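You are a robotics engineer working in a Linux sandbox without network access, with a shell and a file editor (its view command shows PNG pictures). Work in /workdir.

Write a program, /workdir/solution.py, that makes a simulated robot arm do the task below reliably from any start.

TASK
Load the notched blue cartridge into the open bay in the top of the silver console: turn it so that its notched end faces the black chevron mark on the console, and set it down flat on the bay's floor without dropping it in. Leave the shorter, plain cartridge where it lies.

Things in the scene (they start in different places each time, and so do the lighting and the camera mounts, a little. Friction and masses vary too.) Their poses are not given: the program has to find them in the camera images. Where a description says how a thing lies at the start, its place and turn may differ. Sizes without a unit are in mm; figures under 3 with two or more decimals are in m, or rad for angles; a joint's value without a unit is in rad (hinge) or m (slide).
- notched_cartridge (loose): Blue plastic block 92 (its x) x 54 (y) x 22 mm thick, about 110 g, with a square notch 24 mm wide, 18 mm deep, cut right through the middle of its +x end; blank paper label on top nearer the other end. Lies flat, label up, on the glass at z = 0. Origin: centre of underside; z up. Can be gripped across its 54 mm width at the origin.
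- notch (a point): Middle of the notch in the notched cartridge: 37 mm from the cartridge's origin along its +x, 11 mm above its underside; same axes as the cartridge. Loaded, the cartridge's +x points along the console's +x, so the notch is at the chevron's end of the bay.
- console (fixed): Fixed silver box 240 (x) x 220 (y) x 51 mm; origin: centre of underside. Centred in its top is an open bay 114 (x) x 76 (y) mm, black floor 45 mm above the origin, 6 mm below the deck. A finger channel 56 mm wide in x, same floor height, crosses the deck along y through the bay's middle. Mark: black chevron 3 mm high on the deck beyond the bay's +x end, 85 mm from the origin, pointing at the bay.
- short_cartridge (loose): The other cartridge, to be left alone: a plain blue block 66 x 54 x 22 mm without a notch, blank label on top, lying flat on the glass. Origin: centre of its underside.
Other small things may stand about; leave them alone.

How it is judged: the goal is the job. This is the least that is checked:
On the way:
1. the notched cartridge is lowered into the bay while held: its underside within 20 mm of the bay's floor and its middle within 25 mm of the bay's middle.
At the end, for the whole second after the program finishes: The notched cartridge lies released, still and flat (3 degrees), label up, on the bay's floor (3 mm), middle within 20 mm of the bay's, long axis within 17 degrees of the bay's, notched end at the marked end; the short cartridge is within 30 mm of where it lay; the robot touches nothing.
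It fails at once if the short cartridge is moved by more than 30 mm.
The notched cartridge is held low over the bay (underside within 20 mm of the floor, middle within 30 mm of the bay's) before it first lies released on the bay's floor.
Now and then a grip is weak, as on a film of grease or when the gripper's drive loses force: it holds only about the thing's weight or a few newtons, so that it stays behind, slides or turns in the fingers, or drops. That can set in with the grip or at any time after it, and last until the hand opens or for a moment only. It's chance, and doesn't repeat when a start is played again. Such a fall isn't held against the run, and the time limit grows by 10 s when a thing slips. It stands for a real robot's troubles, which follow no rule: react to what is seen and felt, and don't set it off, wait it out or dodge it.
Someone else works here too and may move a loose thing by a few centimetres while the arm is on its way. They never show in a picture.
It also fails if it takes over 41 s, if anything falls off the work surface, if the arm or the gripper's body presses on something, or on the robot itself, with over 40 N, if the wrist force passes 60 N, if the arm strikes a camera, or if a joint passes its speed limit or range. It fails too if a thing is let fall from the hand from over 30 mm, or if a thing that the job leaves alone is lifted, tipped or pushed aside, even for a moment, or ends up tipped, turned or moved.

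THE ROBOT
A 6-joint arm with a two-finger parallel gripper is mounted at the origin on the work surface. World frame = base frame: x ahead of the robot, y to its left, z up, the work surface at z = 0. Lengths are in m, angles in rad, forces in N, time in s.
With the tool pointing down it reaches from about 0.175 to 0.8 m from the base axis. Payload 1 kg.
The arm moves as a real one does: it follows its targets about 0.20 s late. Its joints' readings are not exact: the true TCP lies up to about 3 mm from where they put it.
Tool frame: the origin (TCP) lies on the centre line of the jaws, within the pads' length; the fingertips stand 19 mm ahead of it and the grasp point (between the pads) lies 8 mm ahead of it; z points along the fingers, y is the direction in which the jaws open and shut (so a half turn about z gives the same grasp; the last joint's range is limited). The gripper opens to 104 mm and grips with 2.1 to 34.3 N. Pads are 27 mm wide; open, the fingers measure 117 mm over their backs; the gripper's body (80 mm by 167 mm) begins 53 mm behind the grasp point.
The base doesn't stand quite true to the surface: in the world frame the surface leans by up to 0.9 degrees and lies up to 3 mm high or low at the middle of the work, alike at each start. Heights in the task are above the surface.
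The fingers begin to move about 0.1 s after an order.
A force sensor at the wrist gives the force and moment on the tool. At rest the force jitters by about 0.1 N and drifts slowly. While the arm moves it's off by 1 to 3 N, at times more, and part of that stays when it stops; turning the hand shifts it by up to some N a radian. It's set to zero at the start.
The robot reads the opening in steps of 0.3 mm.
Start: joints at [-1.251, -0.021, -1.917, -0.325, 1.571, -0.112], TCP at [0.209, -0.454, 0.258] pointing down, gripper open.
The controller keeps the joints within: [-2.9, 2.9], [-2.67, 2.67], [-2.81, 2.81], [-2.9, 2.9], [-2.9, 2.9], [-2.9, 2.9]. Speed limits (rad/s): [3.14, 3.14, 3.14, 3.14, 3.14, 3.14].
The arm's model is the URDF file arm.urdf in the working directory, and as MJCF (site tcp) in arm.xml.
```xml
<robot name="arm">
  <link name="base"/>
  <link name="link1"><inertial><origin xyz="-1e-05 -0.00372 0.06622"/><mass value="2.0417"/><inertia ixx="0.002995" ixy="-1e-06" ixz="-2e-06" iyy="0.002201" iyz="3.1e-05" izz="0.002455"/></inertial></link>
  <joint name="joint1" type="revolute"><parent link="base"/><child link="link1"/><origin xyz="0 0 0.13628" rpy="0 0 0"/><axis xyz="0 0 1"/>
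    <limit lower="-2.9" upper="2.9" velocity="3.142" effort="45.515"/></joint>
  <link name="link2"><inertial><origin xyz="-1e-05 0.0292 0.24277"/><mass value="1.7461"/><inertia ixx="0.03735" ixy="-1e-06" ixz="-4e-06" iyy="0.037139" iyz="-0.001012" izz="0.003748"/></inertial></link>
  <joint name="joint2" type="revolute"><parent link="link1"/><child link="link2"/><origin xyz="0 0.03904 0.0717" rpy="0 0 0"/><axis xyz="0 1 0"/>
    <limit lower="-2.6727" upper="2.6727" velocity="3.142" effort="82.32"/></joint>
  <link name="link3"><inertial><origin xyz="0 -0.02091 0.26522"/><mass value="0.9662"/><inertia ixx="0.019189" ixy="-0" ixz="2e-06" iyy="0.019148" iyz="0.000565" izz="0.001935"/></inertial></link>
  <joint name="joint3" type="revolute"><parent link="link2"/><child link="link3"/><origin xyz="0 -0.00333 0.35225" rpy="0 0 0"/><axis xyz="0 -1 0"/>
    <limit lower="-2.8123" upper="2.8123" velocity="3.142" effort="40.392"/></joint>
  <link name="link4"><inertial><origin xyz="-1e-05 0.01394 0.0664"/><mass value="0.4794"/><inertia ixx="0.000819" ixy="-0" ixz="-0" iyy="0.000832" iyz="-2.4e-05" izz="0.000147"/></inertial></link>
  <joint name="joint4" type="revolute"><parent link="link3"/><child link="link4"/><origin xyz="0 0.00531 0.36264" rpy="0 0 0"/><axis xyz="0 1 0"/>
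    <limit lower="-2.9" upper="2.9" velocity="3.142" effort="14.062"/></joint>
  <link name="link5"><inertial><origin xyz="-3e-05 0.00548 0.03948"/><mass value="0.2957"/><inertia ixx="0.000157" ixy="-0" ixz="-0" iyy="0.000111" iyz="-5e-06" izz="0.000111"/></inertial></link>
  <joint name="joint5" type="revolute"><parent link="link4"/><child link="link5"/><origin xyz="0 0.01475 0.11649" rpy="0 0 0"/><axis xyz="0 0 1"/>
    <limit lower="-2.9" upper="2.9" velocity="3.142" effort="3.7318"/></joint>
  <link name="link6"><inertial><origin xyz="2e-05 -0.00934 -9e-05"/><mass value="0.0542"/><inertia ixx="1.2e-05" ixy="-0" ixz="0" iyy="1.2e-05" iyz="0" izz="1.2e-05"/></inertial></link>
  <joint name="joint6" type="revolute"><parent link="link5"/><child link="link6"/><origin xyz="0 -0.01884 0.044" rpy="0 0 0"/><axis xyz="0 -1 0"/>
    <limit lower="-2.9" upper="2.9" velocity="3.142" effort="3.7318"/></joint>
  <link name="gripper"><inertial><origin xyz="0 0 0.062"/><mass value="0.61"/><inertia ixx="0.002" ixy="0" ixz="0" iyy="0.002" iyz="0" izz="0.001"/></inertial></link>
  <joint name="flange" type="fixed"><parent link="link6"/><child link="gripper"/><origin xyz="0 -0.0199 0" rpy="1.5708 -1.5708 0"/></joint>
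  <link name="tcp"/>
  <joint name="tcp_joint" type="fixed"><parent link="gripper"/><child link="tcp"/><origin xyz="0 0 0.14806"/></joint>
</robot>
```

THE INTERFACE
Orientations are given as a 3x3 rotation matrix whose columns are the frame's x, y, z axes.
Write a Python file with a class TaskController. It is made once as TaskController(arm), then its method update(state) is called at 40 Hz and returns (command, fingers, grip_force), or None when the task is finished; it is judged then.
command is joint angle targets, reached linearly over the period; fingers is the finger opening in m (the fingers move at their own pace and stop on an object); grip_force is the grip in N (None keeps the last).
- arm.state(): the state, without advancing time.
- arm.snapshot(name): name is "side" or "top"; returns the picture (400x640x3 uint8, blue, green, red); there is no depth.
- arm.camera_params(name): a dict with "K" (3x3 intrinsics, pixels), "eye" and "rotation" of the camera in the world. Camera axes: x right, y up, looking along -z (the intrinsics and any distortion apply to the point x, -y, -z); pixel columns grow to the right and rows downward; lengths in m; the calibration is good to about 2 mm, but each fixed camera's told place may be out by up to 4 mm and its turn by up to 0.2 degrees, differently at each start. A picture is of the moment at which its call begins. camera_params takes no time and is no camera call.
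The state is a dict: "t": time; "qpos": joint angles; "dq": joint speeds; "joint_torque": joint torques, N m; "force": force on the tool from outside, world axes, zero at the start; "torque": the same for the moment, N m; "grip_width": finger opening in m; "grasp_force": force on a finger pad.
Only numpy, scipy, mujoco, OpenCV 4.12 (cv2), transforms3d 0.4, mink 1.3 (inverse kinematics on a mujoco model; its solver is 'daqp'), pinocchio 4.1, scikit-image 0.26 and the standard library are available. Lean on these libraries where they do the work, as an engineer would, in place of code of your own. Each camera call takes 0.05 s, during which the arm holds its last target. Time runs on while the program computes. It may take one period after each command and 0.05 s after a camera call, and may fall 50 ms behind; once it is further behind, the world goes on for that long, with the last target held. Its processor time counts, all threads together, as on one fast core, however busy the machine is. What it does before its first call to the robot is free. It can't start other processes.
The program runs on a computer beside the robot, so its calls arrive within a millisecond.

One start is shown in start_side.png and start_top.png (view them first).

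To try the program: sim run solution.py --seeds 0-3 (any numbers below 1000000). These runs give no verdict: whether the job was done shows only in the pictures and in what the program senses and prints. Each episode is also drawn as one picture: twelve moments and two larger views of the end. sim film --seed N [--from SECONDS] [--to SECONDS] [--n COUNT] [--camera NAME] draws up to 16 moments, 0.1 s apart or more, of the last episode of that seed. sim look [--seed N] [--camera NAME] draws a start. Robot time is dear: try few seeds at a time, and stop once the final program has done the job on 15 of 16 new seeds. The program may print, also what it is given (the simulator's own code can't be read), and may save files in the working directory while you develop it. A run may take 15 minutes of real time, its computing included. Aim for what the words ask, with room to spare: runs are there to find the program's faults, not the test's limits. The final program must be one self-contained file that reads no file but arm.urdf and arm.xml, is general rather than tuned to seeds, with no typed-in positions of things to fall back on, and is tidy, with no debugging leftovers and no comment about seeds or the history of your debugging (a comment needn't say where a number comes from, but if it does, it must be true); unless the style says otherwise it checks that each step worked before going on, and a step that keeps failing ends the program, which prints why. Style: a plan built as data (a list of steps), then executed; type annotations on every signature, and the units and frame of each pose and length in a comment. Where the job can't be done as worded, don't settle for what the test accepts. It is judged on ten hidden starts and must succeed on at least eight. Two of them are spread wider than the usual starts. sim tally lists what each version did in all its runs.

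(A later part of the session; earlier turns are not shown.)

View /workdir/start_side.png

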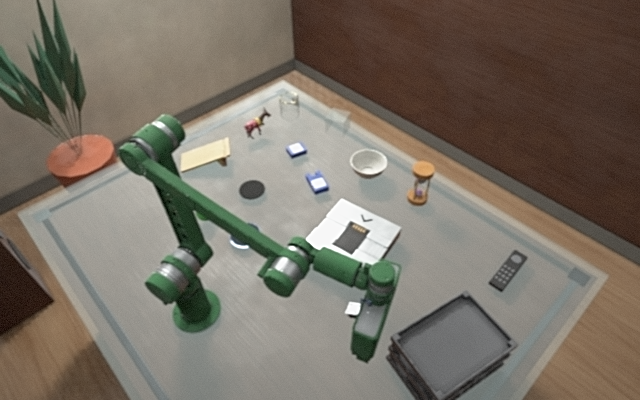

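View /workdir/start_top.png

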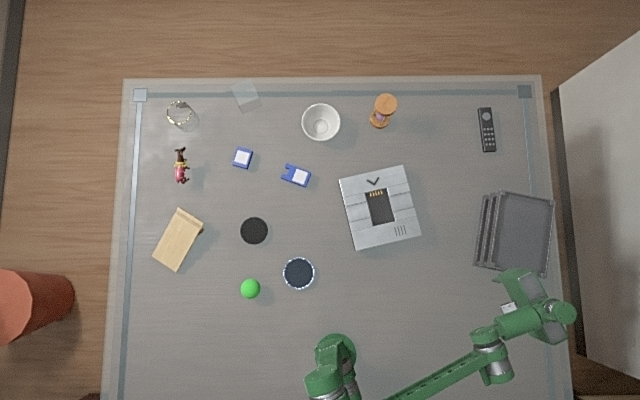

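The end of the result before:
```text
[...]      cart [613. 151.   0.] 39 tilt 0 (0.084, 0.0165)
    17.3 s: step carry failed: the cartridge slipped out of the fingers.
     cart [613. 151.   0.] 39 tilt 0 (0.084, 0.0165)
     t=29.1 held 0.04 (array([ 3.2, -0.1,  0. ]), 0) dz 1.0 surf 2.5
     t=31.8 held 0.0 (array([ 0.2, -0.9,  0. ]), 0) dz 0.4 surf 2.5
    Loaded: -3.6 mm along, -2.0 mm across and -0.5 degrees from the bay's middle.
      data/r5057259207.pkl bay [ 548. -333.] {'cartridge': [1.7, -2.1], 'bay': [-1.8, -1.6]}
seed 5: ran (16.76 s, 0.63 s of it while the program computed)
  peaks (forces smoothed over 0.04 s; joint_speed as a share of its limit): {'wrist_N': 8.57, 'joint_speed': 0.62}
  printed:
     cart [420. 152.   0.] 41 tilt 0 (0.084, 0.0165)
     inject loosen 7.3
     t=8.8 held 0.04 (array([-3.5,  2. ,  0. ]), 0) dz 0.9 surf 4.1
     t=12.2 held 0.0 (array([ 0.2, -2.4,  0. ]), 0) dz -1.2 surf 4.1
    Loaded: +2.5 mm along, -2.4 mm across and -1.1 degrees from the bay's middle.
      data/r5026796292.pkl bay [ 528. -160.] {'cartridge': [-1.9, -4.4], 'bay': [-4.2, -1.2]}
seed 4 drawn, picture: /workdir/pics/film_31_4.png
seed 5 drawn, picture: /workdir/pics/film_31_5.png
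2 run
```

```bash
cd /workdir; sed -n 1,420p solution.py
```

```bash
cd /workdir; sed -n '421,$p' solution.py; awk 'length>120' solution.py
```

```text
"""Load the notched cartridge into the console's bay, notch towards the chevron.

Units are m, rad, s and N unless a comment says otherwise. A Pose is a 4x4 homogeneous
transform (translation in m), in the world frame unless a comment says otherwise.
Frames: cartridge = centre of its underside, +x to the notch, +z to the label;
bay = centre of the bay's floor, +x to the chevron, +z up;
tool = TCP, +z along the fingers, y across the jaws.
The job is the list of steps PLAN, at the end of the file.
"""

from collections import Counter
from dataclasses import dataclass
from typing import Any, Callable, Generator, Optional, Sequence

import cv2
import mink
import mujoco
import numpy as np
from scipy.interpolate import CubicSpline
from scipy.optimize import least_squares
from scipy.spatial.transform import Rotation

Array = np.ndarray
Pose = np.ndarray
Command = tuple[Array, float, float]  # joint targets (rad), finger opening (m), grip (N)
Motion = Generator[Command, None, None]

# The things: lengths in m, along the axes of each thing's own frame.
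CARTRIDGE_LENGTH, CARTRIDGE_WIDTH, CARTRIDGE_HEIGHT = 0.092, 0.054, 0.022
SHORT_LENGTH = 0.066
NOTCH_DEPTH, NOTCH_WIDTH = 0.018, 0.024
LABEL_LENGTH, LABEL_WIDTH, LABEL_X = 0.042, 0.044, -0.013
BALANCE_X = -0.0035  # the notched cartridge's centre of mass
BAY_LENGTH, BAY_WIDTH, BAY_DEPTH = 0.114, 0.076, 0.006
BAY_FLOOR = 0.045  # above the work surface
CONSOLE_LENGTH, CONSOLE_WIDTH, CHANNEL_WIDTH = 0.240, 0.220, 0.056

# The gripper: lengths in m, tool frame.
FINGERTIP_Z = 0.019
FINGER_WIDTH, FINGER_THICKNESS, FINGER_LENGTH = 0.027, 0.0065, 0.064
HAND_BOXES = (((0.046, 0.155, 0.085), (0, 0, -0.092)),  # size and centre of the visible body
              ((0.042, 0.036, 0.014), (-0.040, 0, -0.066)))  # and of the bracket on its side

# Handling. Heights and gaps (m) are along world z, or along the fingers where these lean.
GRIP_FORCE, EASED_FORCE, CONTACT_FORCE, BUMP_FORCE = 30.0, 5.0, 3.0, 15.0  # N
DRAG_FORCE, DRAG_DISTANCE = 5.0, 0.045  # N downwards and m across, to slide the cartridge
DRAG_GAIN = 0.0004  # m/s of descent per N that the drag force is short
OPENINGS = (0.084, 0.076)  # m, before gripping, in order of preference
GRIP_OFFSETS = (0.0, 0.013, -0.013, 0.025, -0.025)  # m along the cartridge's x from its centre of mass
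RELEASE_OPENING = 0.068  # m
WIDTH_TOLERANCE = 0.005  # m, between the opening and the cartridge's width
FINGER_MARGIN = 0.008  # m of free room wanted beside a finger
TIP_CLEARANCE = 0.004  # fingertips above the cartridge's underside
LOOK_GAPS = (0.050, 0.120)  # fingertips above the cartridge's underside for the last look at it
TOUCH_GAP = 0.030  # fingertips above the cartridge's underside where feeling for contact begins
ALIGN_GAP, LOWER_GAP = 0.040, 0.018  # cartridge above the bay's floor to look, and to begin feeling
HEIGHT_TOLERANCE = 0.013  # between a felt height and the expected one
CARRY_HEIGHT = 0.100  # world z of the carried cartridge's underside
TRAVEL_HEIGHT = 0.220  # world z of the empty hand's TCP
CLEAR_RADIUS, CLEAR_TURN = 0.26, 0.8  # m from the base axis and rad about it: out of the cameras' way
MAX_HAND_TILT = 0.42  # rad from vertical; keeps the wrist above the console
LEVEL_TOLERANCE = 0.24  # rad; the cameras cannot tell a smaller lean from level
STILL_DISTANCE, STILL_ANGLE = 0.007, 0.14  # m and rad between two sightings of an unmoved thing
CENTRED_DISTANCE = 0.006  # m along the bay's x and y, before letting go
LOADED_ANGLE = 0.17  # rad between the x axes of the loaded cartridge and the bay

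# Motion.
PERIOD = 0.025  # s
TRAVEL_SPEED, CARRY_SPEED = 0.50, 0.25  # m/s, mean speed of the TCP
CREEP_SPEED, TOUCH_SPEED = 0.020, 0.008  # m/s while feeling for contact: far from it and near it
TOUCH_ZONE = 0.007  # m before an expected contact that counts as near
JOINT_SPEED = 1.1  # rad/s, mean; the peak is 1.875 times the mean
ACCELERATION = 2.0  # m/s^2, peak
OVERLAP = 0.35  # share of the shorter of two legs of a move during which both run

# Vision.
SUPERSAMPLING = 4
CANDIDATES = 3  # places that a search offers for fitting
PICTURE_BLUR = 0.7  # pixels
SHADE_PRIOR = 3.0  # weight of a shade's expected contrast, in pixels of evidence
MIN_CONTRAST = 12.0  # grey levels
MIN_VISIBLE = 0.22  # share of a thing that a view has to show
FAINT_SCORE, FAIR_SCORE, GOOD_SCORE = 0.68, 0.80, 0.89  # see Match
MAX_DRIFT = 0.008  # m that a fit may still move in its second pass
MAX_CAMERA_GAP = 0.030  # m between the two cameras' places for one thing


# ---------------------------------------------------------------- geometry

X, Y, Z, ROLL, PITCH, YAW = range(6)  # the freedoms of a pose, in its own frame


def make_pose(position: Sequence[float] = (0, 0, 0), turn: Sequence[float] = (0, 0, 0)) -> Pose:
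    """Pose from a position (m) and a rotation vector (rad), both in the parent frame."""
    pose = np.eye(4)
    pose[:3, :3] = Rotation.from_rotvec(turn).as_matrix()
    pose[:3, 3] = position
    return pose


def transform(pose: Pose, points: Array) -> Array:
    """Points (m) given in the pose's frame, expressed in its parent frame."""
    return points @ pose[:3, :3].T + pose[:3, 3]


def relative(frame: Pose, pose: Pose) -> Pose:
    """A world pose expressed in `frame`."""
    return np.linalg.inv(frame) @ pose


def at_height(pose: Pose, height: float) -> Pose:
    """The pose moved vertically to world z = `height` (m)."""
    return make_pose((0, 0, height - pose[2, 3])) @ pose


def heading(pose: Pose) -> float:
    """Angle (rad) of the pose's x axis about its parent's z axis."""
    return float(np.arctan2(pose[1, 0], pose[0, 0]))


def tilt(pose: Pose) -> float:
    """Angle (rad) between the pose's z axis and its parent's."""
    return float(np.arccos(np.clip(pose[2, 2], -1, 1)))


def distance(first: Pose, second: Pose) -> float:
    """Distance (m) between the origins of two poses in the same frame."""
    return float(np.linalg.norm(first[:3, 3] - second[:3, 3]))


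def rectangle(length: float, width: float, centre: Sequence[float]) -> Array:
    """Corners (m), anticlockwise about +z, of a level rectangle in the frame of `centre`."""
    signs = np.array([[1, -1, 0], [1, 1, 0], [-1, 1, 0], [-1, -1, 0]])
    return signs * (length / 2, width / 2, 0) + centre


def box(size: Sequence[float], centre: Sequence[float]) -> Array:
    """Corners (m) of an upright box of `size` (m) in the frame of `centre`."""
    return np.vstack([rectangle(*size[:2], centre) + (0, 0, side * size[2] / 2) for side in (-1, 1)])


def limit_tilt(pose: Pose, limit: float) -> Pose:
    """The pose turned about its origin so that its z axis leans by at most `limit` (rad)."""
    lean = tilt(pose)
    if lean <= limit + 1e-6:
        return pose
    axis = np.cross((0, 0, 1), pose[2, :3])
    return pose @ make_pose(turn=axis / np.linalg.norm(axis) * (lean - limit))


# ---------------------------------------------------------------- what the things look like

@dataclass(frozen=True)
class Shape:
    """Flat faces in painting order. Faces with the same shade number look alike; 0 is the ground."""

    faces: list[tuple[int, Array]]  # shade, corners (m, own frame, anticlockwise from outside)
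    radius: float  # m about the origin: the part of a picture that a fit uses
    core: float  # m about the origin: the part of a picture that a search uses
    colour: tuple[float, float, float]  # weights of blue, green and red that bring it out
    contrast: tuple[float, ...]  # rough relative value of each shade under those weights
    blur: float  # pixels: how soft its edges look under those weights


def cartridge_shape(outline: Array, label_x: float) -> Shape:
    """A blue block on `outline` with a label centred at `label_x` (m, cartridge frame)."""
    up = np.array([0, 0, CARTRIDGE_HEIGHT])
    walls = [(1 if start[0] == end[0] else 2, np.array([start, end, end + up, start + up]))
             for start, end in zip(outline, np.roll(outline, -1, axis=0))]
    walls.sort(key=lambda wall: np.abs(wall[1][:, 1]).max())  # the notch's walls go first
    label = rectangle(LABEL_LENGTH, LABEL_WIDTH, up + (label_x, 0, 0))
    faces = walls + [(3, outline[::-1]), (3, outline + up), (4, label)]
    return Shape(faces, radius=0.075, core=0.060, colour=(1, 0, -1), contrast=(0, 0.5, 0.5, 1, 0), blur=1.3)


def notched_outline() -> Array:
    """Corners of the notched cartridge's underside (m, cartridge frame)."""
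    block = rectangle(CARTRIDGE_LENGTH, CARTRIDGE_WIDTH, (0, 0, 0))
    notch = rectangle(NOTCH_DEPTH, NOTCH_WIDTH, ((CARTRIDGE_LENGTH - NOTCH_DEPTH) / 2, 0, 0))
    return np.vstack([block[:1], notch[[0, 3, 2, 1]], block[1:]])


def bay_shape() -> Shape:
    """The black floor with its gold contacts, the deck round it and the chevron (m, bay frame)."""
    faces = [(1, rectangle(BAY_LENGTH, BAY_WIDTH, (0, 0, 0))),
             (2, rectangle(0.014, 0.044, (0.046, 0, 0)))]
    rim, beside = 0.020, (BAY_LENGTH - CHANNEL_WIDTH) / 2
    for end in (-1, 1):
        faces.append((0, rectangle(rim, BAY_WIDTH + 2 * rim, (end * (BAY_LENGTH + rim) / 2, 0, BAY_DEPTH))))
        for side in (-1, 1):
            centre = (end * (BAY_LENGTH - beside) / 2, side * (BAY_WIDTH + rim) / 2, BAY_DEPTH)
            faces.append((0, rectangle(beside, rim, centre)))
    chevron = [(0.073, 0), (0.095, -0.022), (0.099, -0.018), (0.082, 0), (0.099, 0.018), (0.095, 0.022)]
    faces.append((1, np.array([(x, y, BAY_DEPTH + 0.002) for x, y in chevron])))
    return Shape(faces, radius=0.104, core=0.075, colour=(-0.4, -0.3, -0.3), contrast=(0, 1, 0.6), blur=0.9)


NOTCHED = cartridge_shape(notched_outline(), LABEL_X)
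SHORT = cartridge_shape(rectangle(SHORT_LENGTH, CARTRIDGE_WIDTH, (0, 0, 0)), 0.0)
BAY = bay_shape()


# ---------------------------------------------------------------- vision

@dataclass(frozen=True)
class Match:
    pose: Pose
    score: float  # share of the picture's variance round the pose that the shape explains


class View:
    """One picture with its camera's geometry."""

    def __init__(self, image: Array, params: dict[str, Array], shift: Array) -> None:
        """`shift` (m, world) corrects the camera's told place."""
        self.image = cv2.GaussianBlur(image.astype(np.float32), (0, 0), PICTURE_BLUR)
        self.eye = params["eye"] + shift  # m, world
        self.matrix = params["K"] @ np.diag([1, -1, -1]) @ params["rotation"].T
        blue, green, red = cv2.split(cv2.blur(self.image, (3, 3)))
        self.hidden = (green > 1.12 * np.maximum(blue, red) + 3).astype(np.uint8)  # the green robot

    def project(self, points: Array) -> Array:
        """Pixels (column, row) of points (m, world)."""
        rays = (points - self.eye) @ self.matrix.T
        return rays[..., :2] / rays[..., 2:]

    def locate(self, pixel: Sequence[float], height: float) -> Array:
        """The point (m, world) seen at a pixel, given its world z (m)."""
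        ray = np.linalg.solve(self.matrix, [*pixel, 1])
        return self.eye + ray * (height - self.eye[2]) / ray[2]

    def hide(self, corners: Array) -> None:
        """Ignore the pixels covered by the convex body with these corners (m, world)."""
        hull = cv2.convexHull(np.round(self.project(corners)).astype(np.int32))
        cv2.fillConvexPoly(self.hidden, hull, 1)

    def window(self, pose: Pose, radius: float) -> tuple[Array, Array]:
        """Top left pixel and mask of the level disc of `radius` (m) about the pose's origin."""
        angles = np.linspace(0, 2 * np.pi, 24, endpoint=False)
        disc = pose[:3, 3] + radius * np.column_stack([np.cos(angles), np.sin(angles), 0 * angles])
        rim = np.round(self.project(disc)).astype(np.int32)
        corner = rim.min(axis=0)
        mask = np.zeros((np.ptp(rim, axis=0) + 1)[::-1], np.uint8)
        return corner, cv2.fillConvexPoly(mask, rim - corner, 1) > 0

    def draw(self, shape: Shape, pose: Pose, corner: Array, size: tuple[int, ...]) -> Array:
        """How much of each pixel of a window each shade covers: (rows, columns, shades)."""
        canvas = np.zeros((size[0] * SUPERSAMPLING, size[1] * SUPERSAMPLING), np.uint8)
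        for shade, corners in shape.faces:
            pixels = (self.project(transform(pose, corners)) - corner + 0.5) * SUPERSAMPLING - 0.5
            polygon = np.round(pixels * 16).astype(np.int32)
            if cv2.contourArea(polygon, oriented=True) < 0:  # it faces the camera
                cv2.fillPoly(canvas, [polygon], shade, shift=4)
        layers = [cv2.resize(cv2.inRange(canvas, shade, shade), size[::-1], interpolation=cv2.INTER_AREA)
                  for shade in range(len(shape.contrast))]
        return cv2.GaussianBlur(cv2.merge(layers).astype(np.float32) / 255, (0, 0), shape.blur)


def crop(picture: Array, corner: Array, size: tuple[int, ...], outside: int = 0) -> Array:
    """The window of `size` (rows, columns) at the pixel `corner`, padded with `outside`."""
    move = np.array([[1, 0, -corner[0]], [0, 1, -corner[1]]], float)
    return cv2.warpAffine(picture, move, size[::-1], flags=cv2.INTER_NEAREST, borderValue=outside)


class Patch:
    """The unhidden pixels of a view round a guessed pose, for comparison with a shape."""

    def __init__(self, view: View, shape: Shape, guess: Pose) -> None:
        self.view, self.shape = view, shape
        self.corner, disc = view.window(guess, shape.radius)
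        self.used = disc & (crop(view.hidden, self.corner, disc.shape, outside=1) == 0)
        self.values = crop(view.image, self.corner, disc.shape)[self.used] @ shape.colour
        self.lighting = np.column_stack([np.ones(len(self.values)), *np.nonzero(self.used)])

    def cover(self, pose: Pose) -> Array:
        """The shape drawn at `pose`: (rows, columns, shades)."""
        return self.view.draw(self.shape, pose, self.corner, self.used.shape)

    def visible(self, pose: Pose) -> float:
        """Share of the shape at `pose` that the patch shows."""
        cover = self.cover(pose)[..., 1:]
        return float(cover[self.used].sum() / max(cover.sum(), 1))

    def misfit(self, pose: Pose) -> Array:
        """Picture minus drawing. The shades are fitted, with a pull towards their expected contrast."""
        cover = self.cover(pose)[self.used]
        basis = np.column_stack([cover @ self.shape.contrast, self.lighting, cover])
        ridge = np.diag([1e-6] * 4 + [SHADE_PRIOR] * cover.shape[1])
        weights = np.linalg.solve(basis.T @ basis + ridge, basis.T @ self.values)
        return self.values - (basis @ weights if weights[0] > MIN_CONTRAST else self.values.mean())


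def refine(views: Sequence[View], shape: Shape, guess: Pose, freedoms: Sequence[int]) -> Match:
    """Move a pose along `freedoms` until the shape's drawing matches the views that show it."""
    patches = [Patch(view, shape, guess) for view in views]
    patches = [patch for patch in patches if patch.visible(guess) > MIN_VISIBLE]
    if not patches:
        return Match(guess, 0.0)
    units = np.diag([0.001] * 3 + [0.025] * 3)[list(freedoms)]  # m and rad per step, frame of the guess

    def moved(steps: Array) -> Pose:
        return guess @ make_pose(*np.split(steps @ units, 2))

    def misfit(steps: Array) -> Array:
        pose = moved(steps)
        return np.concatenate([patch.misfit(pose) for patch in patches])

    def slopes(steps: Array) -> Array:
        return np.column_stack([misfit(steps + step) - misfit(steps - step) for step in np.eye(len(steps))]) / 2

    result = least_squares(misfit, np.zeros(len(freedoms)), slopes, x_scale=5.0, ftol=2e-3, xtol=1e-2, max_nfev=14)
    variance = sum(patch.values.var() * patch.values.size for patch in patches)
    return Match(moved(result.x), float(1 - (2 * result.cost + 1) / (variance + 1)))


def fit(views: Sequence[View], shape: Shape, guess: Pose, freedoms: Sequence[int] = (X, Y, YAW)) -> Match:
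    """Refine a pose, then refine it again and score it on pixels centred where it has moved to."""
    match = refine(views, shape, guess, freedoms)
    again = refine(views, shape, match.pose, freedoms)
    return again if distance(again.pose, match.pose) < MAX_DRIFT else Match(again.pose, 0.0)


def search(view: View, shape: Shape, height: float) -> list[Pose]:
    """The few likeliest level poses of a shape at world z = `height` (m), over the whole view."""
    picture = view.image @ np.float32(shape.colour)
    middle = np.array(picture.shape[::-1]) / 2  # pixels
    place = view.locate(middle, height)  # m, world
    corner, core = view.window(make_pose(place), shape.core)
    yaws = np.linspace(-np.pi, np.pi, 24, endpoint=False)
    drawings = [view.draw(shape, make_pose(place, (0, 0, yaw)), corner, core.shape) for yaw in yaws]
    scores = np.array([cv2.matchTemplate(picture, drawing @ np.float32(shape.contrast), cv2.TM_CCOEFF_NORMED)
                       for drawing in drawings])
    peaks, poses = scores.max(axis=0), []
    for _ in range(CANDIDATES):
        column, row = cv2.minMaxLoc(peaks)[3]
        position = view.locate(middle - corner + (column, row), height)  # m, world
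        poses.append(make_pose(position, (0, 0, yaws[scores[:, row, column].argmax()])))
        cv2.circle(peaks, (column, row), min(core.shape) // 3, -1, cv2.FILLED)
    return poses


def best(matches: Sequence[Match]) -> Match:
    """The match with the highest score; one of score 0 if there is none."""
    return max(matches, key=lambda match: match.score, default=Match(np.eye(4), 0.0))


def is_notched(view: View, match: Match) -> bool:
    """Whether the notched cartridge explains a match better than the short one does."""
    return match.score > fit([view], SHORT, match.pose @ make_pose((LABEL_X, 0, 0))).score


def resting_pose(top: View, side: View, sighting: Pose) -> Match:
    """Height and lean, from both views, of a cartridge sighted from the top; it may rest on anything."""
    pixel = top.project(sighting[:3, 3])
    guesses = [make_pose(top.locate(pixel, height), (0, 0, heading(sighting)))
               for height in (0, CARTRIDGE_HEIGHT / 2, CARTRIDGE_HEIGHT, BAY_FLOOR, BAY_FLOOR + BAY_DEPTH)]
    level = best([fit([top, side], NOTCHED, guess) for guess in guesses])
    if level.score > GOOD_SCORE:
        return level
    leaning = fit([top, side], NOTCHED, level.pose, (X, Y, Z, ROLL, PITCH, YAW))
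    return best([level, leaning]) if tilt(leaning.pose) > LEVEL_TOLERANCE else level


def choose_grip(top: View, cartridge: Pose, bay: Pose) -> Optional[tuple[float, float]]:
    """The opening (m) and the place (m along the cartridge's x) that best keep the fingers off its neighbours.

    None if the console's wall leaves no room for a finger.
    """
    corner, disc = top.window(cartridge, 1.5 * CARTRIDGE_LENGTH)
    colours = crop(top.image, corner, disc.shape)
    ground = np.median(colours[disc], axis=0)
    foreign = np.abs(colours - ground).max(axis=2) > 0.3 * ground.mean()
    foreign &= top.draw(NOTCHED, cartridge, corner, disc.shape)[..., 0] > 0.9
    console = transform(bay, rectangle(CONSOLE_LENGTH, CONSOLE_WIDTH, (0, 0, 0)))  # m, world

    def room(opening: float, place: float) -> Array:
        """Corners (m, world) of the area that the open fingers need."""
        span = opening + 2 * (FINGER_THICKNESS + FINGER_MARGIN)
        return transform(cartridge, rectangle(FINGER_WIDTH + 2 * FINGER_MARGIN, span, (place, 0, CARTRIDGE_HEIGHT / 2)))

    def meets_console(choice: tuple[float, float]) -> bool:
        return cv2.intersectConvexConvex(np.float32(room(*choice)[:, :2]), np.float32(console[:, :2]))[0] > 0

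    def obstruction(choice: tuple[float, float]) -> int:
        polygon = np.round(top.project(room(*choice)) - corner).astype(np.int32)
        return int(np.sum(cv2.fillConvexPoly(np.zeros(disc.shape, np.uint8), polygon, 1) & foreign)) // 3

    choices = [(opening, BALANCE_X + offset) for offset in GRIP_OFFSETS for opening in OPENINGS]
    if cartridge[2, 3] > BAY_FLOOR - BAY_DEPTH:  # on the console, where nothing else stands
        return choices[0]
    return min((choice for choice in choices if not meets_console(choice)), key=obstruction, default=None)


class Cameras:
    """Both cameras. The top one is the reference; the side one is shifted to agree with it."""

    def __init__(self, robot: "Robot") -> None:
        self.robot = robot
        self.anchors: dict[str, tuple[Pose, Array]] = {}  # a thing's pose and the shift (m, world) there

    def view(self, name: str, shift: Array = np.zeros(3)) -> View:
        """A new picture with the hand masked out, from a camera shifted by `shift` (m, world)."""
        arm = self.robot.arm
        state = arm.state()
        view = View(arm.snapshot(name), arm.camera_params(name), shift)
        finger_y = (state["grip_width"] + FINGER_THICKNESS) / 2  # m, tool frame
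        fingers = [((FINGER_WIDTH, FINGER_THICKNESS, FINGER_LENGTH), (0, y, FINGERTIP_Z - FINGER_LENGTH / 2))
                   for y in (-finger_y, finger_y)]
        tool = self.robot.forward(state["qpos"])
        for size, centre in (*HAND_BOXES, *fingers):
            view.hide(transform(tool, box(size, centre)) + shift / 2)  # either camera may be the one in error
        return view

    def side(self, near: Pose) -> View:
        """A new side view that agrees with the top camera about things near a pose."""
        if not self.anchors:
            return self.view("side")
        poses, shifts = zip(*self.anchors.values())
        weights = [1 / (distance(pose, near) ** 2 + 1e-4) for pose in poses]
        return self.view("side", np.average(shifts, axis=0, weights=weights))
```

```text

    def anchor(self, name: str, shape: Shape, pose: Pose) -> None:
        """Measure the side camera's shift on a thing that the top camera has placed, if it is in view."""
        view = self.view("side")
        match = fit([view], shape, refine([view], shape, pose, (X, Y)).pose, (X, Y))
        if match.score > FAIR_SCORE and distance(match.pose, pose) < MAX_CAMERA_GAP:
            self.anchors[name] = pose, (pose - match.pose)[:3, 3]


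# ---------------------------------------------------------------- motion

class StepFailed(Exception):
    """A step's check did not hold."""


class Dropped(StepFailed):
    """The cartridge has left the fingers."""


def bearing(pose: Pose) -> float:
    """Angle (rad) of a world pose's origin about the base axis."""
    return float(np.arctan2(pose[1, 3], pose[0, 3]))


class Robot:
    """Kinematics and motions. A motion is a generator of one command per period."""

    def __init__(self, arm: Any) -> None:
        self.arm = arm
        self.configuration = mink.Configuration(mujoco.MjModel.from_xml_path("arm.xml"))
        self.task = mink.FrameTask("tcp", "site", position_cost=1.0, orientation_cost=0.3)
        self.joint_limits = self.configuration.model.jnt_range[:, 1] - 0.05  # rad, either way from zero
        self.state: dict[str, Any] = arm.state()
        self.target = np.array(self.state["qpos"])  # rad
        self.opening = OPENINGS[0]  # m
        self.grip_force = GRIP_FORCE  # N

    def forward(self, joints: Array) -> Pose:
        """The tool's pose at these joint angles (rad)."""
        self.configuration.update(joints)
        return self.configuration.get_transform_frame_to_world("tcp", "site").as_matrix()

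    def tool(self) -> Pose:
        """The tool's pose now."""
        return self.forward(self.state["qpos"])

    def rough_joints(self, goal: Pose) -> Array:
        """The present targets (rad) with base and last joint turned towards a downward tool pose."""
        now, joints = self.forward(self.target), self.target.copy()
        swing = bearing(goal) - bearing(now)
        joints[0] += swing
        joints[5] = (joints[5] + swing - heading(goal) + heading(now) + np.pi) % (2 * np.pi) - np.pi
        return joints

    def inverse(self, goal: Pose, near: Array) -> Array:
        """Joint angles (rad), close to `near`, that put the tool at `goal`."""
        self.configuration.update(np.clip(near, -self.joint_limits, self.joint_limits))
        self.task.set_target(mink.SE3.from_matrix(goal))
        for _ in range(40):
            step = mink.solve_ik(self.configuration, [self.task], 1.0, "daqp", damping=1e-5)
            self.configuration.integrate_inplace(step, 0.4 / max(np.abs(step).max(), 0.4))
            reached = np.linalg.norm(self.task.compute_error(self.configuration)) < 1e-4
            if reached and np.all(np.abs(self.configuration.q) < self.joint_limits):
                return self.configuration.q
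        raise StepFailed(f"the arm cannot reach {np.round(goal[:3, 3], 3)}")

    def straight_leg(self, start: Array, goal: Pose, speed: float) -> tuple[CubicSpline, float]:
        """Joint path (rad, over 0..1) from `start` that takes the TCP straight to `goal`, and its time (s)."""
        end, origin = self.inverse(goal, self.rough_joints(goal)), self.forward(start)
        shares, knots = np.linspace(0, 1, 6), [start]
        for share in shares[1:-1]:
            between = start + share * (end - start)
            pose = self.forward(between)
            pose[:3, 3] = (origin + share * (goal - origin))[:3, 3]
            knots.append(self.inverse(pose, between))
        path, length = CubicSpline(shares, knots + [end]), distance(origin, goal)
        joint_time = np.abs(path(shares, 1)).max() / JOINT_SPEED
        return path, max(length / speed, np.sqrt(5.8 * length / ACCELERATION), joint_time, 0.3)

    def command(self) -> Command:
        """The present targets as a command."""
        return self.target, self.opening, self.grip_force

    def wait(self, duration: float, until: Optional[Callable[[], bool]] = None) -> Motion:
        """Hold the targets for `duration` (s), or until the condition is met."""
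        for _ in range(round(duration / PERIOD)):
            yield self.command()
            if until and until():
                return

    def settle(self) -> Motion:
        """Let the lagging arm come within 1.5 mm of its target."""
        goal = self.forward(self.target)
        yield from self.wait(0.6, lambda: distance(self.tool(), goal) < 0.0015)

    def move(self, goals: Sequence[Pose], speed: float = TRAVEL_SPEED) -> Motion:
        """Take the tool through `goals` at `speed` (m/s): minimum-jerk straight legs with rounded corners."""
        start, legs = self.target, []
        joints, end_time, last_duration = start, 0.0, 0.0
        for goal in goals:
            path, duration = self.straight_leg(joints, goal, speed)
            begin = end_time - OVERLAP * min(duration, last_duration)
            legs.append((path, begin, duration))
            joints, end_time, last_duration = path(1), begin + duration, duration
        times = np.arange(PERIOD, end_time + PERIOD, PERIOD)
        targets = np.tile(start, (len(times), 1))
        for path, begin, duration in legs:
            phase = np.clip((times - begin) / duration, 0, 1)
            targets += path(phase ** 3 * (10 - 15 * phase + 6 * phase ** 2)) - path(0)
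        unloaded = self.state["force"][2]
        for target in targets:
            self.target = target
            yield self.command()
            if self.state["force"][2] - unloaded > BUMP_FORCE:
                self.target = np.array(self.state["qpos"])
                yield from self.wait(0.4)
                raise StepFailed("the hand bumped into something")
        yield from self.settle()

    def tare(self) -> Generator[Command, None, Array]:
        """The mean force reading (N, world) over a few periods at rest."""
        readings = []
        for _ in range(4):
            yield self.command()
            readings.append(self.state["force"])
        return np.mean(readings, axis=0)

    def touch(self, direction: Array, gap: float, unloaded: Array) -> Generator[Command, None, bool]:
        """Creep along a world direction to a surface expected `gap` (m) away; true if it was felt.

        `unloaded` is the force reading (N, world) without contact.
        """
        start, travel = self.forward(self.target), 0.0  # travel: m along the direction
        while travel < gap + HEIGHT_TOLERANCE:
            travel += PERIOD * (CREEP_SPEED if travel < gap - TOUCH_ZONE else TOUCH_SPEED)
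            self.target = self.inverse(make_pose(travel * direction) @ start, self.target)
            yield self.command()
            if (unloaded - self.state["force"]) @ direction > CONTACT_FORCE:
                reached = (self.tool() - start)[:3, 3] @ direction
                self.target = self.inverse(make_pose(reached * direction) @ start, self.target)
                return True
        return False

    def drag(self, direction: Array, unloaded: Array) -> Motion:
        """Slide along a level world direction, pressing down; `unloaded` as in touch."""
        pose = self.forward(self.target)
        for _ in range(round(DRAG_DISTANCE / CREEP_SPEED / PERIOD)):
            rise = DRAG_GAIN * (self.state["force"][2] - unloaded[2] - DRAG_FORCE)  # m/s, world z
            pose[:3, 3] += PERIOD * (CREEP_SPEED * direction + (0, 0, rise))
            self.target = self.inverse(pose, self.target)
            yield self.command()

    def holds_cartridge(self) -> bool:
        """Whether the fingers stand as far apart as the cartridge is wide."""
        return abs(self.state["grip_width"] - CARTRIDGE_WIDTH) < WIDTH_TOLERANCE


# ---------------------------------------------------------------- the steps

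# The two downward tool poses, relative to an upright frame, that put the jaws along its y axis.
TOOL_DOWN = (make_pose(turn=(np.pi, 0, 0)), make_pose(turn=(0, np.pi, 0)))


class Job:
    """What is known of the scene, and the actions from which the plan is built."""

    def __init__(self, robot: Robot) -> None:
        self.robot = robot
        self.cameras = Cameras(robot)
        self.bay: Optional[Pose] = None
        self.cartridge: Optional[Pose] = None  # where it was last seen lying
        self.grip: Optional[Pose] = None  # the tool in the cartridge's frame
        self.surface_z = 0.0  # m, world z at which the fingers felt the work surface
        self.handled = False  # once handled, the cartridge need not lie flat on the work surface

    def above_cartridge(self, gap: float) -> Pose:
        """The tool astride the lying cartridge, fingertips `gap` (m) above its underside."""
        return self.cartridge @ self.grip @ make_pose((0, 0, TIP_CLEARANCE - gap))

    def above_bay(self, gap: float) -> Pose:
        """The tool holding the cartridge centred, `gap` (m) above the bay's floor."""
        return self.bay @ make_pose((0, 0, self.surface_z + gap)) @ self.grip

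    def held_offset(self, gap: float, freedoms: Sequence[int]) -> Optional[Pose]:
        """The held cartridge relative to where it belongs, `gap` (m) above the bay's floor; None if unseen."""
        if not self.cameras.anchors:
            return None
        expected = self.bay @ make_pose((0, 0, gap))
        views = [self.cameras.side(self.bay)]
        match = fit(views, NOTCHED, refine(views, NOTCHED, expected, (X, Y)).pose, (X, Y))
        if PITCH in freedoms:
            pitches = (0.0,) if match.score > GOOD_SCORE else (0.0, -0.5, 0.5)  # rad
            turned = best([fit(views, NOTCHED, match.pose @ make_pose(turn=(0, pitch, 0)), freedoms)
                           for pitch in pitches])
            if tilt(turned.pose) > LEVEL_TOLERANCE:
                match = best([match, turned])
        offset = relative(expected, match.pose)
        between_fingers = abs(offset[1, 3]) < CARTRIDGE_WIDTH / 3
        return offset if match.score > FAINT_SCORE and between_fingers else None

    def find_console(self) -> None:
        """Find the bay, and which of its ends has the chevron."""
        top = self.cameras.view("top")
        match = best([fit([top], BAY, pose @ make_pose(turn=(0, 0, turn)))
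                      for pose in search(top, BAY, BAY_FLOOR) for turn in (0, np.pi)])
        if match.score < FAIR_SCORE:
            raise StepFailed("the console's bay is not in view")
        self.bay = match.pose

    def find_cartridge(self) -> None:
        """Find the notched cartridge, and which of its ends has the notch."""
        top = self.cameras.view("top")
        matches = [fit([top], NOTCHED, pose) for pose in search(top, NOTCHED, 0.0)]
        match = best([match for match in matches if is_notched(top, match)])
        if self.handled and match.score > 0:
            match = resting_pose(top, self.cameras.side(match.pose), match.pose)
        if match.score < FAIR_SCORE:
            raise StepFailed("the notched cartridge is not in view with its label up")
        if not self.handled:
            self.cameras.anchor("cartridge", NOTCHED, match.pose)
        self.cartridge = match.pose

    def plan_grip(self) -> None:
        """Choose where the fingers go, and the half turn of the hand that suits the last joint."""
        choice = choose_grip(self.cameras.view("top"), self.cartridge, self.bay)
        if choice is None:
            raise StepFailed("the cartridge lies too close to the console to be gripped")
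        self.robot.opening, place = choice
        pads = limit_tilt(self.cartridge @ make_pose((place, 0, TIP_CLEARANCE + FINGERTIP_Z)), MAX_HAND_TILT)
        grips = [relative(self.cartridge, pads @ turn) for turn in TOOL_DOWN]
        self.grip = min(grips, key=lambda grip: max(abs(self.robot.rough_joints(pose @ grip)[5])
                                                    for pose in (self.cartridge, self.bay)))

    def drag_clear(self) -> Motion:
        """Slide the cartridge away from the console with the shut fingertips on its top, and stand back."""
        robot = self.robot
        robot.opening = 0.0
        place = relative(self.bay, self.cartridge)[:2, 3] / (CONSOLE_LENGTH, CONSOLE_WIDTH)
        axis = np.abs(place).argmax()
        above = (make_pose((0, 0, TOUCH_GAP + FINGERTIP_Z))
                 @ limit_tilt(self.cartridge @ make_pose((0, 0, CARTRIDGE_HEIGHT)), 0.0))
        hover = min((above @ turn for turn in TOOL_DOWN), key=lambda pose: abs(robot.rough_joints(pose)[5]))
        yield from robot.move([at_height(hover, TRAVEL_HEIGHT), hover])
        unloaded = yield from robot.tare()
        if (yield from robot.touch(hover[:3, 2], TOUCH_GAP, unloaded)):
            yield from robot.drag(np.sign(place[axis]) * self.bay[:3, axis], unloaded)
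        yield from self.stand_back()

    def approach(self) -> Motion:
        """Bring the open hand over the cartridge, which leaves the side camera a clear view of the bay."""
        hover, now = self.above_cartridge(LOOK_GAPS[0]), self.robot.tool()
        yield from self.robot.move([at_height(hover, max(now[2, 3], TRAVEL_HEIGHT)), hover])
        if not self.handled:
            self.cameras.anchor("bay", BAY, self.bay)

    def look_again(self) -> Motion:
        """Check that nobody has moved the cartridge, from higher up if the hand hides it."""
        for gap in LOOK_GAPS:
            if gap != LOOK_GAPS[0]:
                yield from self.robot.move([self.above_cartridge(gap)])
            side = self.cameras.side(self.cartridge)
            if Patch(side, NOTCHED, self.cartridge).visible(self.cartridge) > 0.5:
                match = fit([side], NOTCHED, self.cartridge)
                if (match.score < FAIR_SCORE or distance(match.pose, self.cartridge) > STILL_DISTANCE
                        or abs(heading(relative(self.cartridge, match.pose))) > STILL_ANGLE):
                    raise StepFailed("the cartridge is no longer where it was seen")
                return

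    def reach_down(self) -> Motion:
        """Feel for the surface beside the cartridge, then raise the fingertips just clear of it."""
        robot, expected = self.robot, self.above_cartridge(0.0)
        yield from robot.move([self.above_cartridge(TOUCH_GAP)])
        unloaded = yield from robot.tare()
        touched = yield from robot.touch(expected[:3, 2], TOUCH_GAP, unloaded)
        # A cartridge that has fallen onto something may have nothing beside it to feel.
        early = -relative(expected, robot.tool())[2, 3] if touched else 0.0  # m along the fingers
        if early > HEIGHT_TOLERANCE:
            raise StepFailed("a finger came down on something")
        if not self.handled:
            self.surface_z = early
        robot.target = robot.inverse(self.above_cartridge(early + TIP_CLEARANCE), robot.target)
        yield from robot.settle()

    def close(self) -> Motion:
        """Grip the cartridge across its width."""
        robot = self.robot
        robot.opening, robot.grip_force, self.handled = 0.0, GRIP_FORCE, True
        yield from robot.wait(1.0, lambda: robot.state["grasp_force"] > GRIP_FORCE / 2)
        yield from robot.wait(0.15)
        if not robot.holds_cartridge():
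            raise StepFailed(f"the fingers stopped {robot.state['grip_width'] * 1000:.0f} mm apart")

    def carry(self) -> Motion:
        """Lift the cartridge, turn its notch to the chevron and bring it over the bay."""
        now, goal = self.robot.tool(), self.above_bay(ALIGN_GAP)
        height = goal[2, 3] if distance(now, goal) < BAY_LENGTH else CARRY_HEIGHT + self.grip[2, 3]  # m, world z
        yield from self.robot.move([at_height(now, height), at_height(goal, height), goal], CARRY_SPEED)

    def align(self) -> Motion:
        """See how the cartridge really hangs over the bay, then centre and level it just above the deck."""
        offset = self.held_offset(ALIGN_GAP, (X, Y, PITCH))
        if offset is not None:
            flip = TOOL_DOWN[0]
            self.grip = limit_tilt(relative(offset, self.grip) @ flip, MAX_HAND_TILT) @ flip
        yield from self.robot.move([self.above_bay(LOWER_GAP)], CARRY_SPEED)

    def lower(self) -> Motion:
        """Lower the cartridge until it is borne, and check that it is well inside the bay."""
        robot, down = self.robot, np.array([0.0, 0.0, -1.0])
        unloaded = yield from robot.tare()
        if not (yield from robot.touch(down, LOWER_GAP, unloaded)):
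            raise StepFailed("the bay's floor was not felt")
        robot.grip_force = EASED_FORCE  # lets a cartridge that touched end first turn flat
        yield from robot.wait(0.3)
        yield from robot.touch(down, 0.0, unloaded)
        offset = self.held_offset(0.0, (X, Y))
        if offset is not None and np.abs(offset[:2, 3]).max() > CENTRED_DISTANCE:
            self.grip = relative(offset, self.grip)
            raise StepFailed("the cartridge came down off the bay's middle")

    def recentre(self) -> Motion:
        """Lift the cartridge off the console again and move it over the bay's middle."""
        self.robot.grip_force = GRIP_FORCE
        goal = self.above_bay(LOWER_GAP)
        yield from self.robot.move([make_pose((0, 0, LOWER_GAP)) @ self.robot.tool(), goal], CARRY_SPEED)

    def release(self) -> Motion:
        """Open the fingers a little, within the finger channel."""
        robot = self.robot
        robot.opening = RELEASE_OPENING
        yield from robot.wait(1.0, lambda: robot.state["grip_width"] > RELEASE_OPENING - 0.002)
        if robot.holds_cartridge():
            robot.grip_force = GRIP_FORCE
            raise StepFailed("the fingers did not open")

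    def stand_back(self) -> Motion:
        """Raise the empty hand and draw it out of both cameras' way."""
        now = self.robot.forward(self.robot.target)
        angle = min(bearing(now) + CLEAR_TURN, np.pi / 2)
        clear = make_pose((CLEAR_RADIUS * np.cos(angle), CLEAR_RADIUS * np.sin(angle), TRAVEL_HEIGHT), (0, 0, angle))
        yield from self.robot.move([at_height(now, TRAVEL_HEIGHT), clear @ TOOL_DOWN[0]])

    def let_go(self) -> Motion:
        """Undo a bad grip on the still lying cartridge and stand back."""
        self.robot.opening = max(OPENINGS[-1], self.robot.state["grip_width"] + 2 * WIDTH_TOLERANCE)
        yield from self.robot.wait(0.5)
        yield from self.stand_back()

    def inspect(self) -> None:
        """Check that the cartridge lies wholly inside the bay, notch towards the chevron."""
        match = fit([self.cameras.view("top")], NOTCHED, self.bay)
        lying = relative(self.bay, match.pose)  # bay frame
        corners = transform(lying, notched_outline())[:, :2]  # m, bay frame
        inside = np.all(np.abs(corners) < (BAY_LENGTH / 2, BAY_WIDTH / 2))
        if match.score < FAIR_SCORE or not inside or abs(heading(lying)) > LOADED_ANGLE:
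            raise StepFailed("the cartridge does not lie properly in the bay")
        print(f"Loaded: {lying[0, 3] * 1000:+.1f} mm along, {lying[1, 3] * 1000:+.1f} mm across and "
              f"{np.degrees(heading(lying)):+.1f} degrees from the bay's middle.")


# ---------------------------------------------------------------- the plan

Action = Callable[[Job], Optional[Motion]]


@dataclass(frozen=True)
class Step:
    """An action that raises StepFailed if it did not work, and what to do then."""

    action: Action
    resume: Action  # the step at which the plan goes on after a failure
    recovery: Optional[Action] = None  # done before that
    holding: bool = False  # the cartridge has to stay in the fingers throughout


PLAN = [
    Step(Job.find_console, resume=Job.find_console, recovery=Job.stand_back),
    Step(Job.find_cartridge, resume=Job.find_cartridge, recovery=Job.stand_back),
    Step(Job.plan_grip, resume=Job.find_cartridge, recovery=Job.drag_clear),
    Step(Job.approach, resume=Job.find_cartridge, recovery=Job.stand_back),
    Step(Job.look_again, resume=Job.find_cartridge, recovery=Job.stand_back),
    Step(Job.reach_down, resume=Job.find_cartridge, recovery=Job.stand_back),
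    Step(Job.close, resume=Job.find_cartridge, recovery=Job.let_go),
    Step(Job.carry, resume=Job.carry, holding=True),
    Step(Job.align, resume=Job.carry, holding=True),
    Step(Job.lower, resume=Job.lower, recovery=Job.recentre, holding=True),
    Step(Job.release, resume=Job.release),
    Step(Job.stand_back, resume=Job.stand_back),
    Step(Job.inspect, resume=Job.find_cartridge),
]
AFTER_DROP = Step(Job.stand_back, resume=Job.find_cartridge)
MAX_FAILURES = 4  # of any one step


def steps_from(plan: list[Step], action: Action) -> list[Step]:
    """The rest of the plan, beginning with the step that does `action`."""
    return plan[[step.action for step in plan].index(action):]


def execute(plan: list[Step], job: Job) -> Motion:
    """Run the steps in turn, going back after a failure; a step that keeps failing ends the run."""
    pending, failures = list(plan), Counter()
    while pending:
        step = pending.pop(0)
        try:
            for command in step.action(job) or ():
                yield command
                if step.holding and job.robot.state["grip_width"] < CARTRIDGE_WIDTH - WIDTH_TOLERANCE:
                    raise Dropped("the cartridge slipped out of the fingers")
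        except StepFailed as failure:
            name = step.action.__name__
            failures[name] += 1
            print(f"{job.robot.state['t']:.1f} s: step {name} failed: {failure}.")
            if failures[name] >= MAX_FAILURES:
                print(f"Giving up: step {name} has failed {MAX_FAILURES} times.")
                return
            if isinstance(failure, Dropped):
                pending = [AFTER_DROP] + steps_from(plan, AFTER_DROP.resume)
            else:
                recovery = [Step(step.recovery, step.resume, holding=step.holding)] if step.recovery else []
                pending = recovery + steps_from(plan, step.resume)


class TaskController:
    """Feeds the robot's state to the running plan and returns its commands."""

    def __init__(self, arm: Any) -> None:
        cv2.setNumThreads(1)
        self.robot = Robot(arm)
        self.commands = execute(PLAN, Job(self.robot))

    def update(self, state: dict[str, Any]) -> Optional[Command]:
        """The next command, or None when the plan has ended."""
        self.robot.state = state
        return next(self.commands, None)
```

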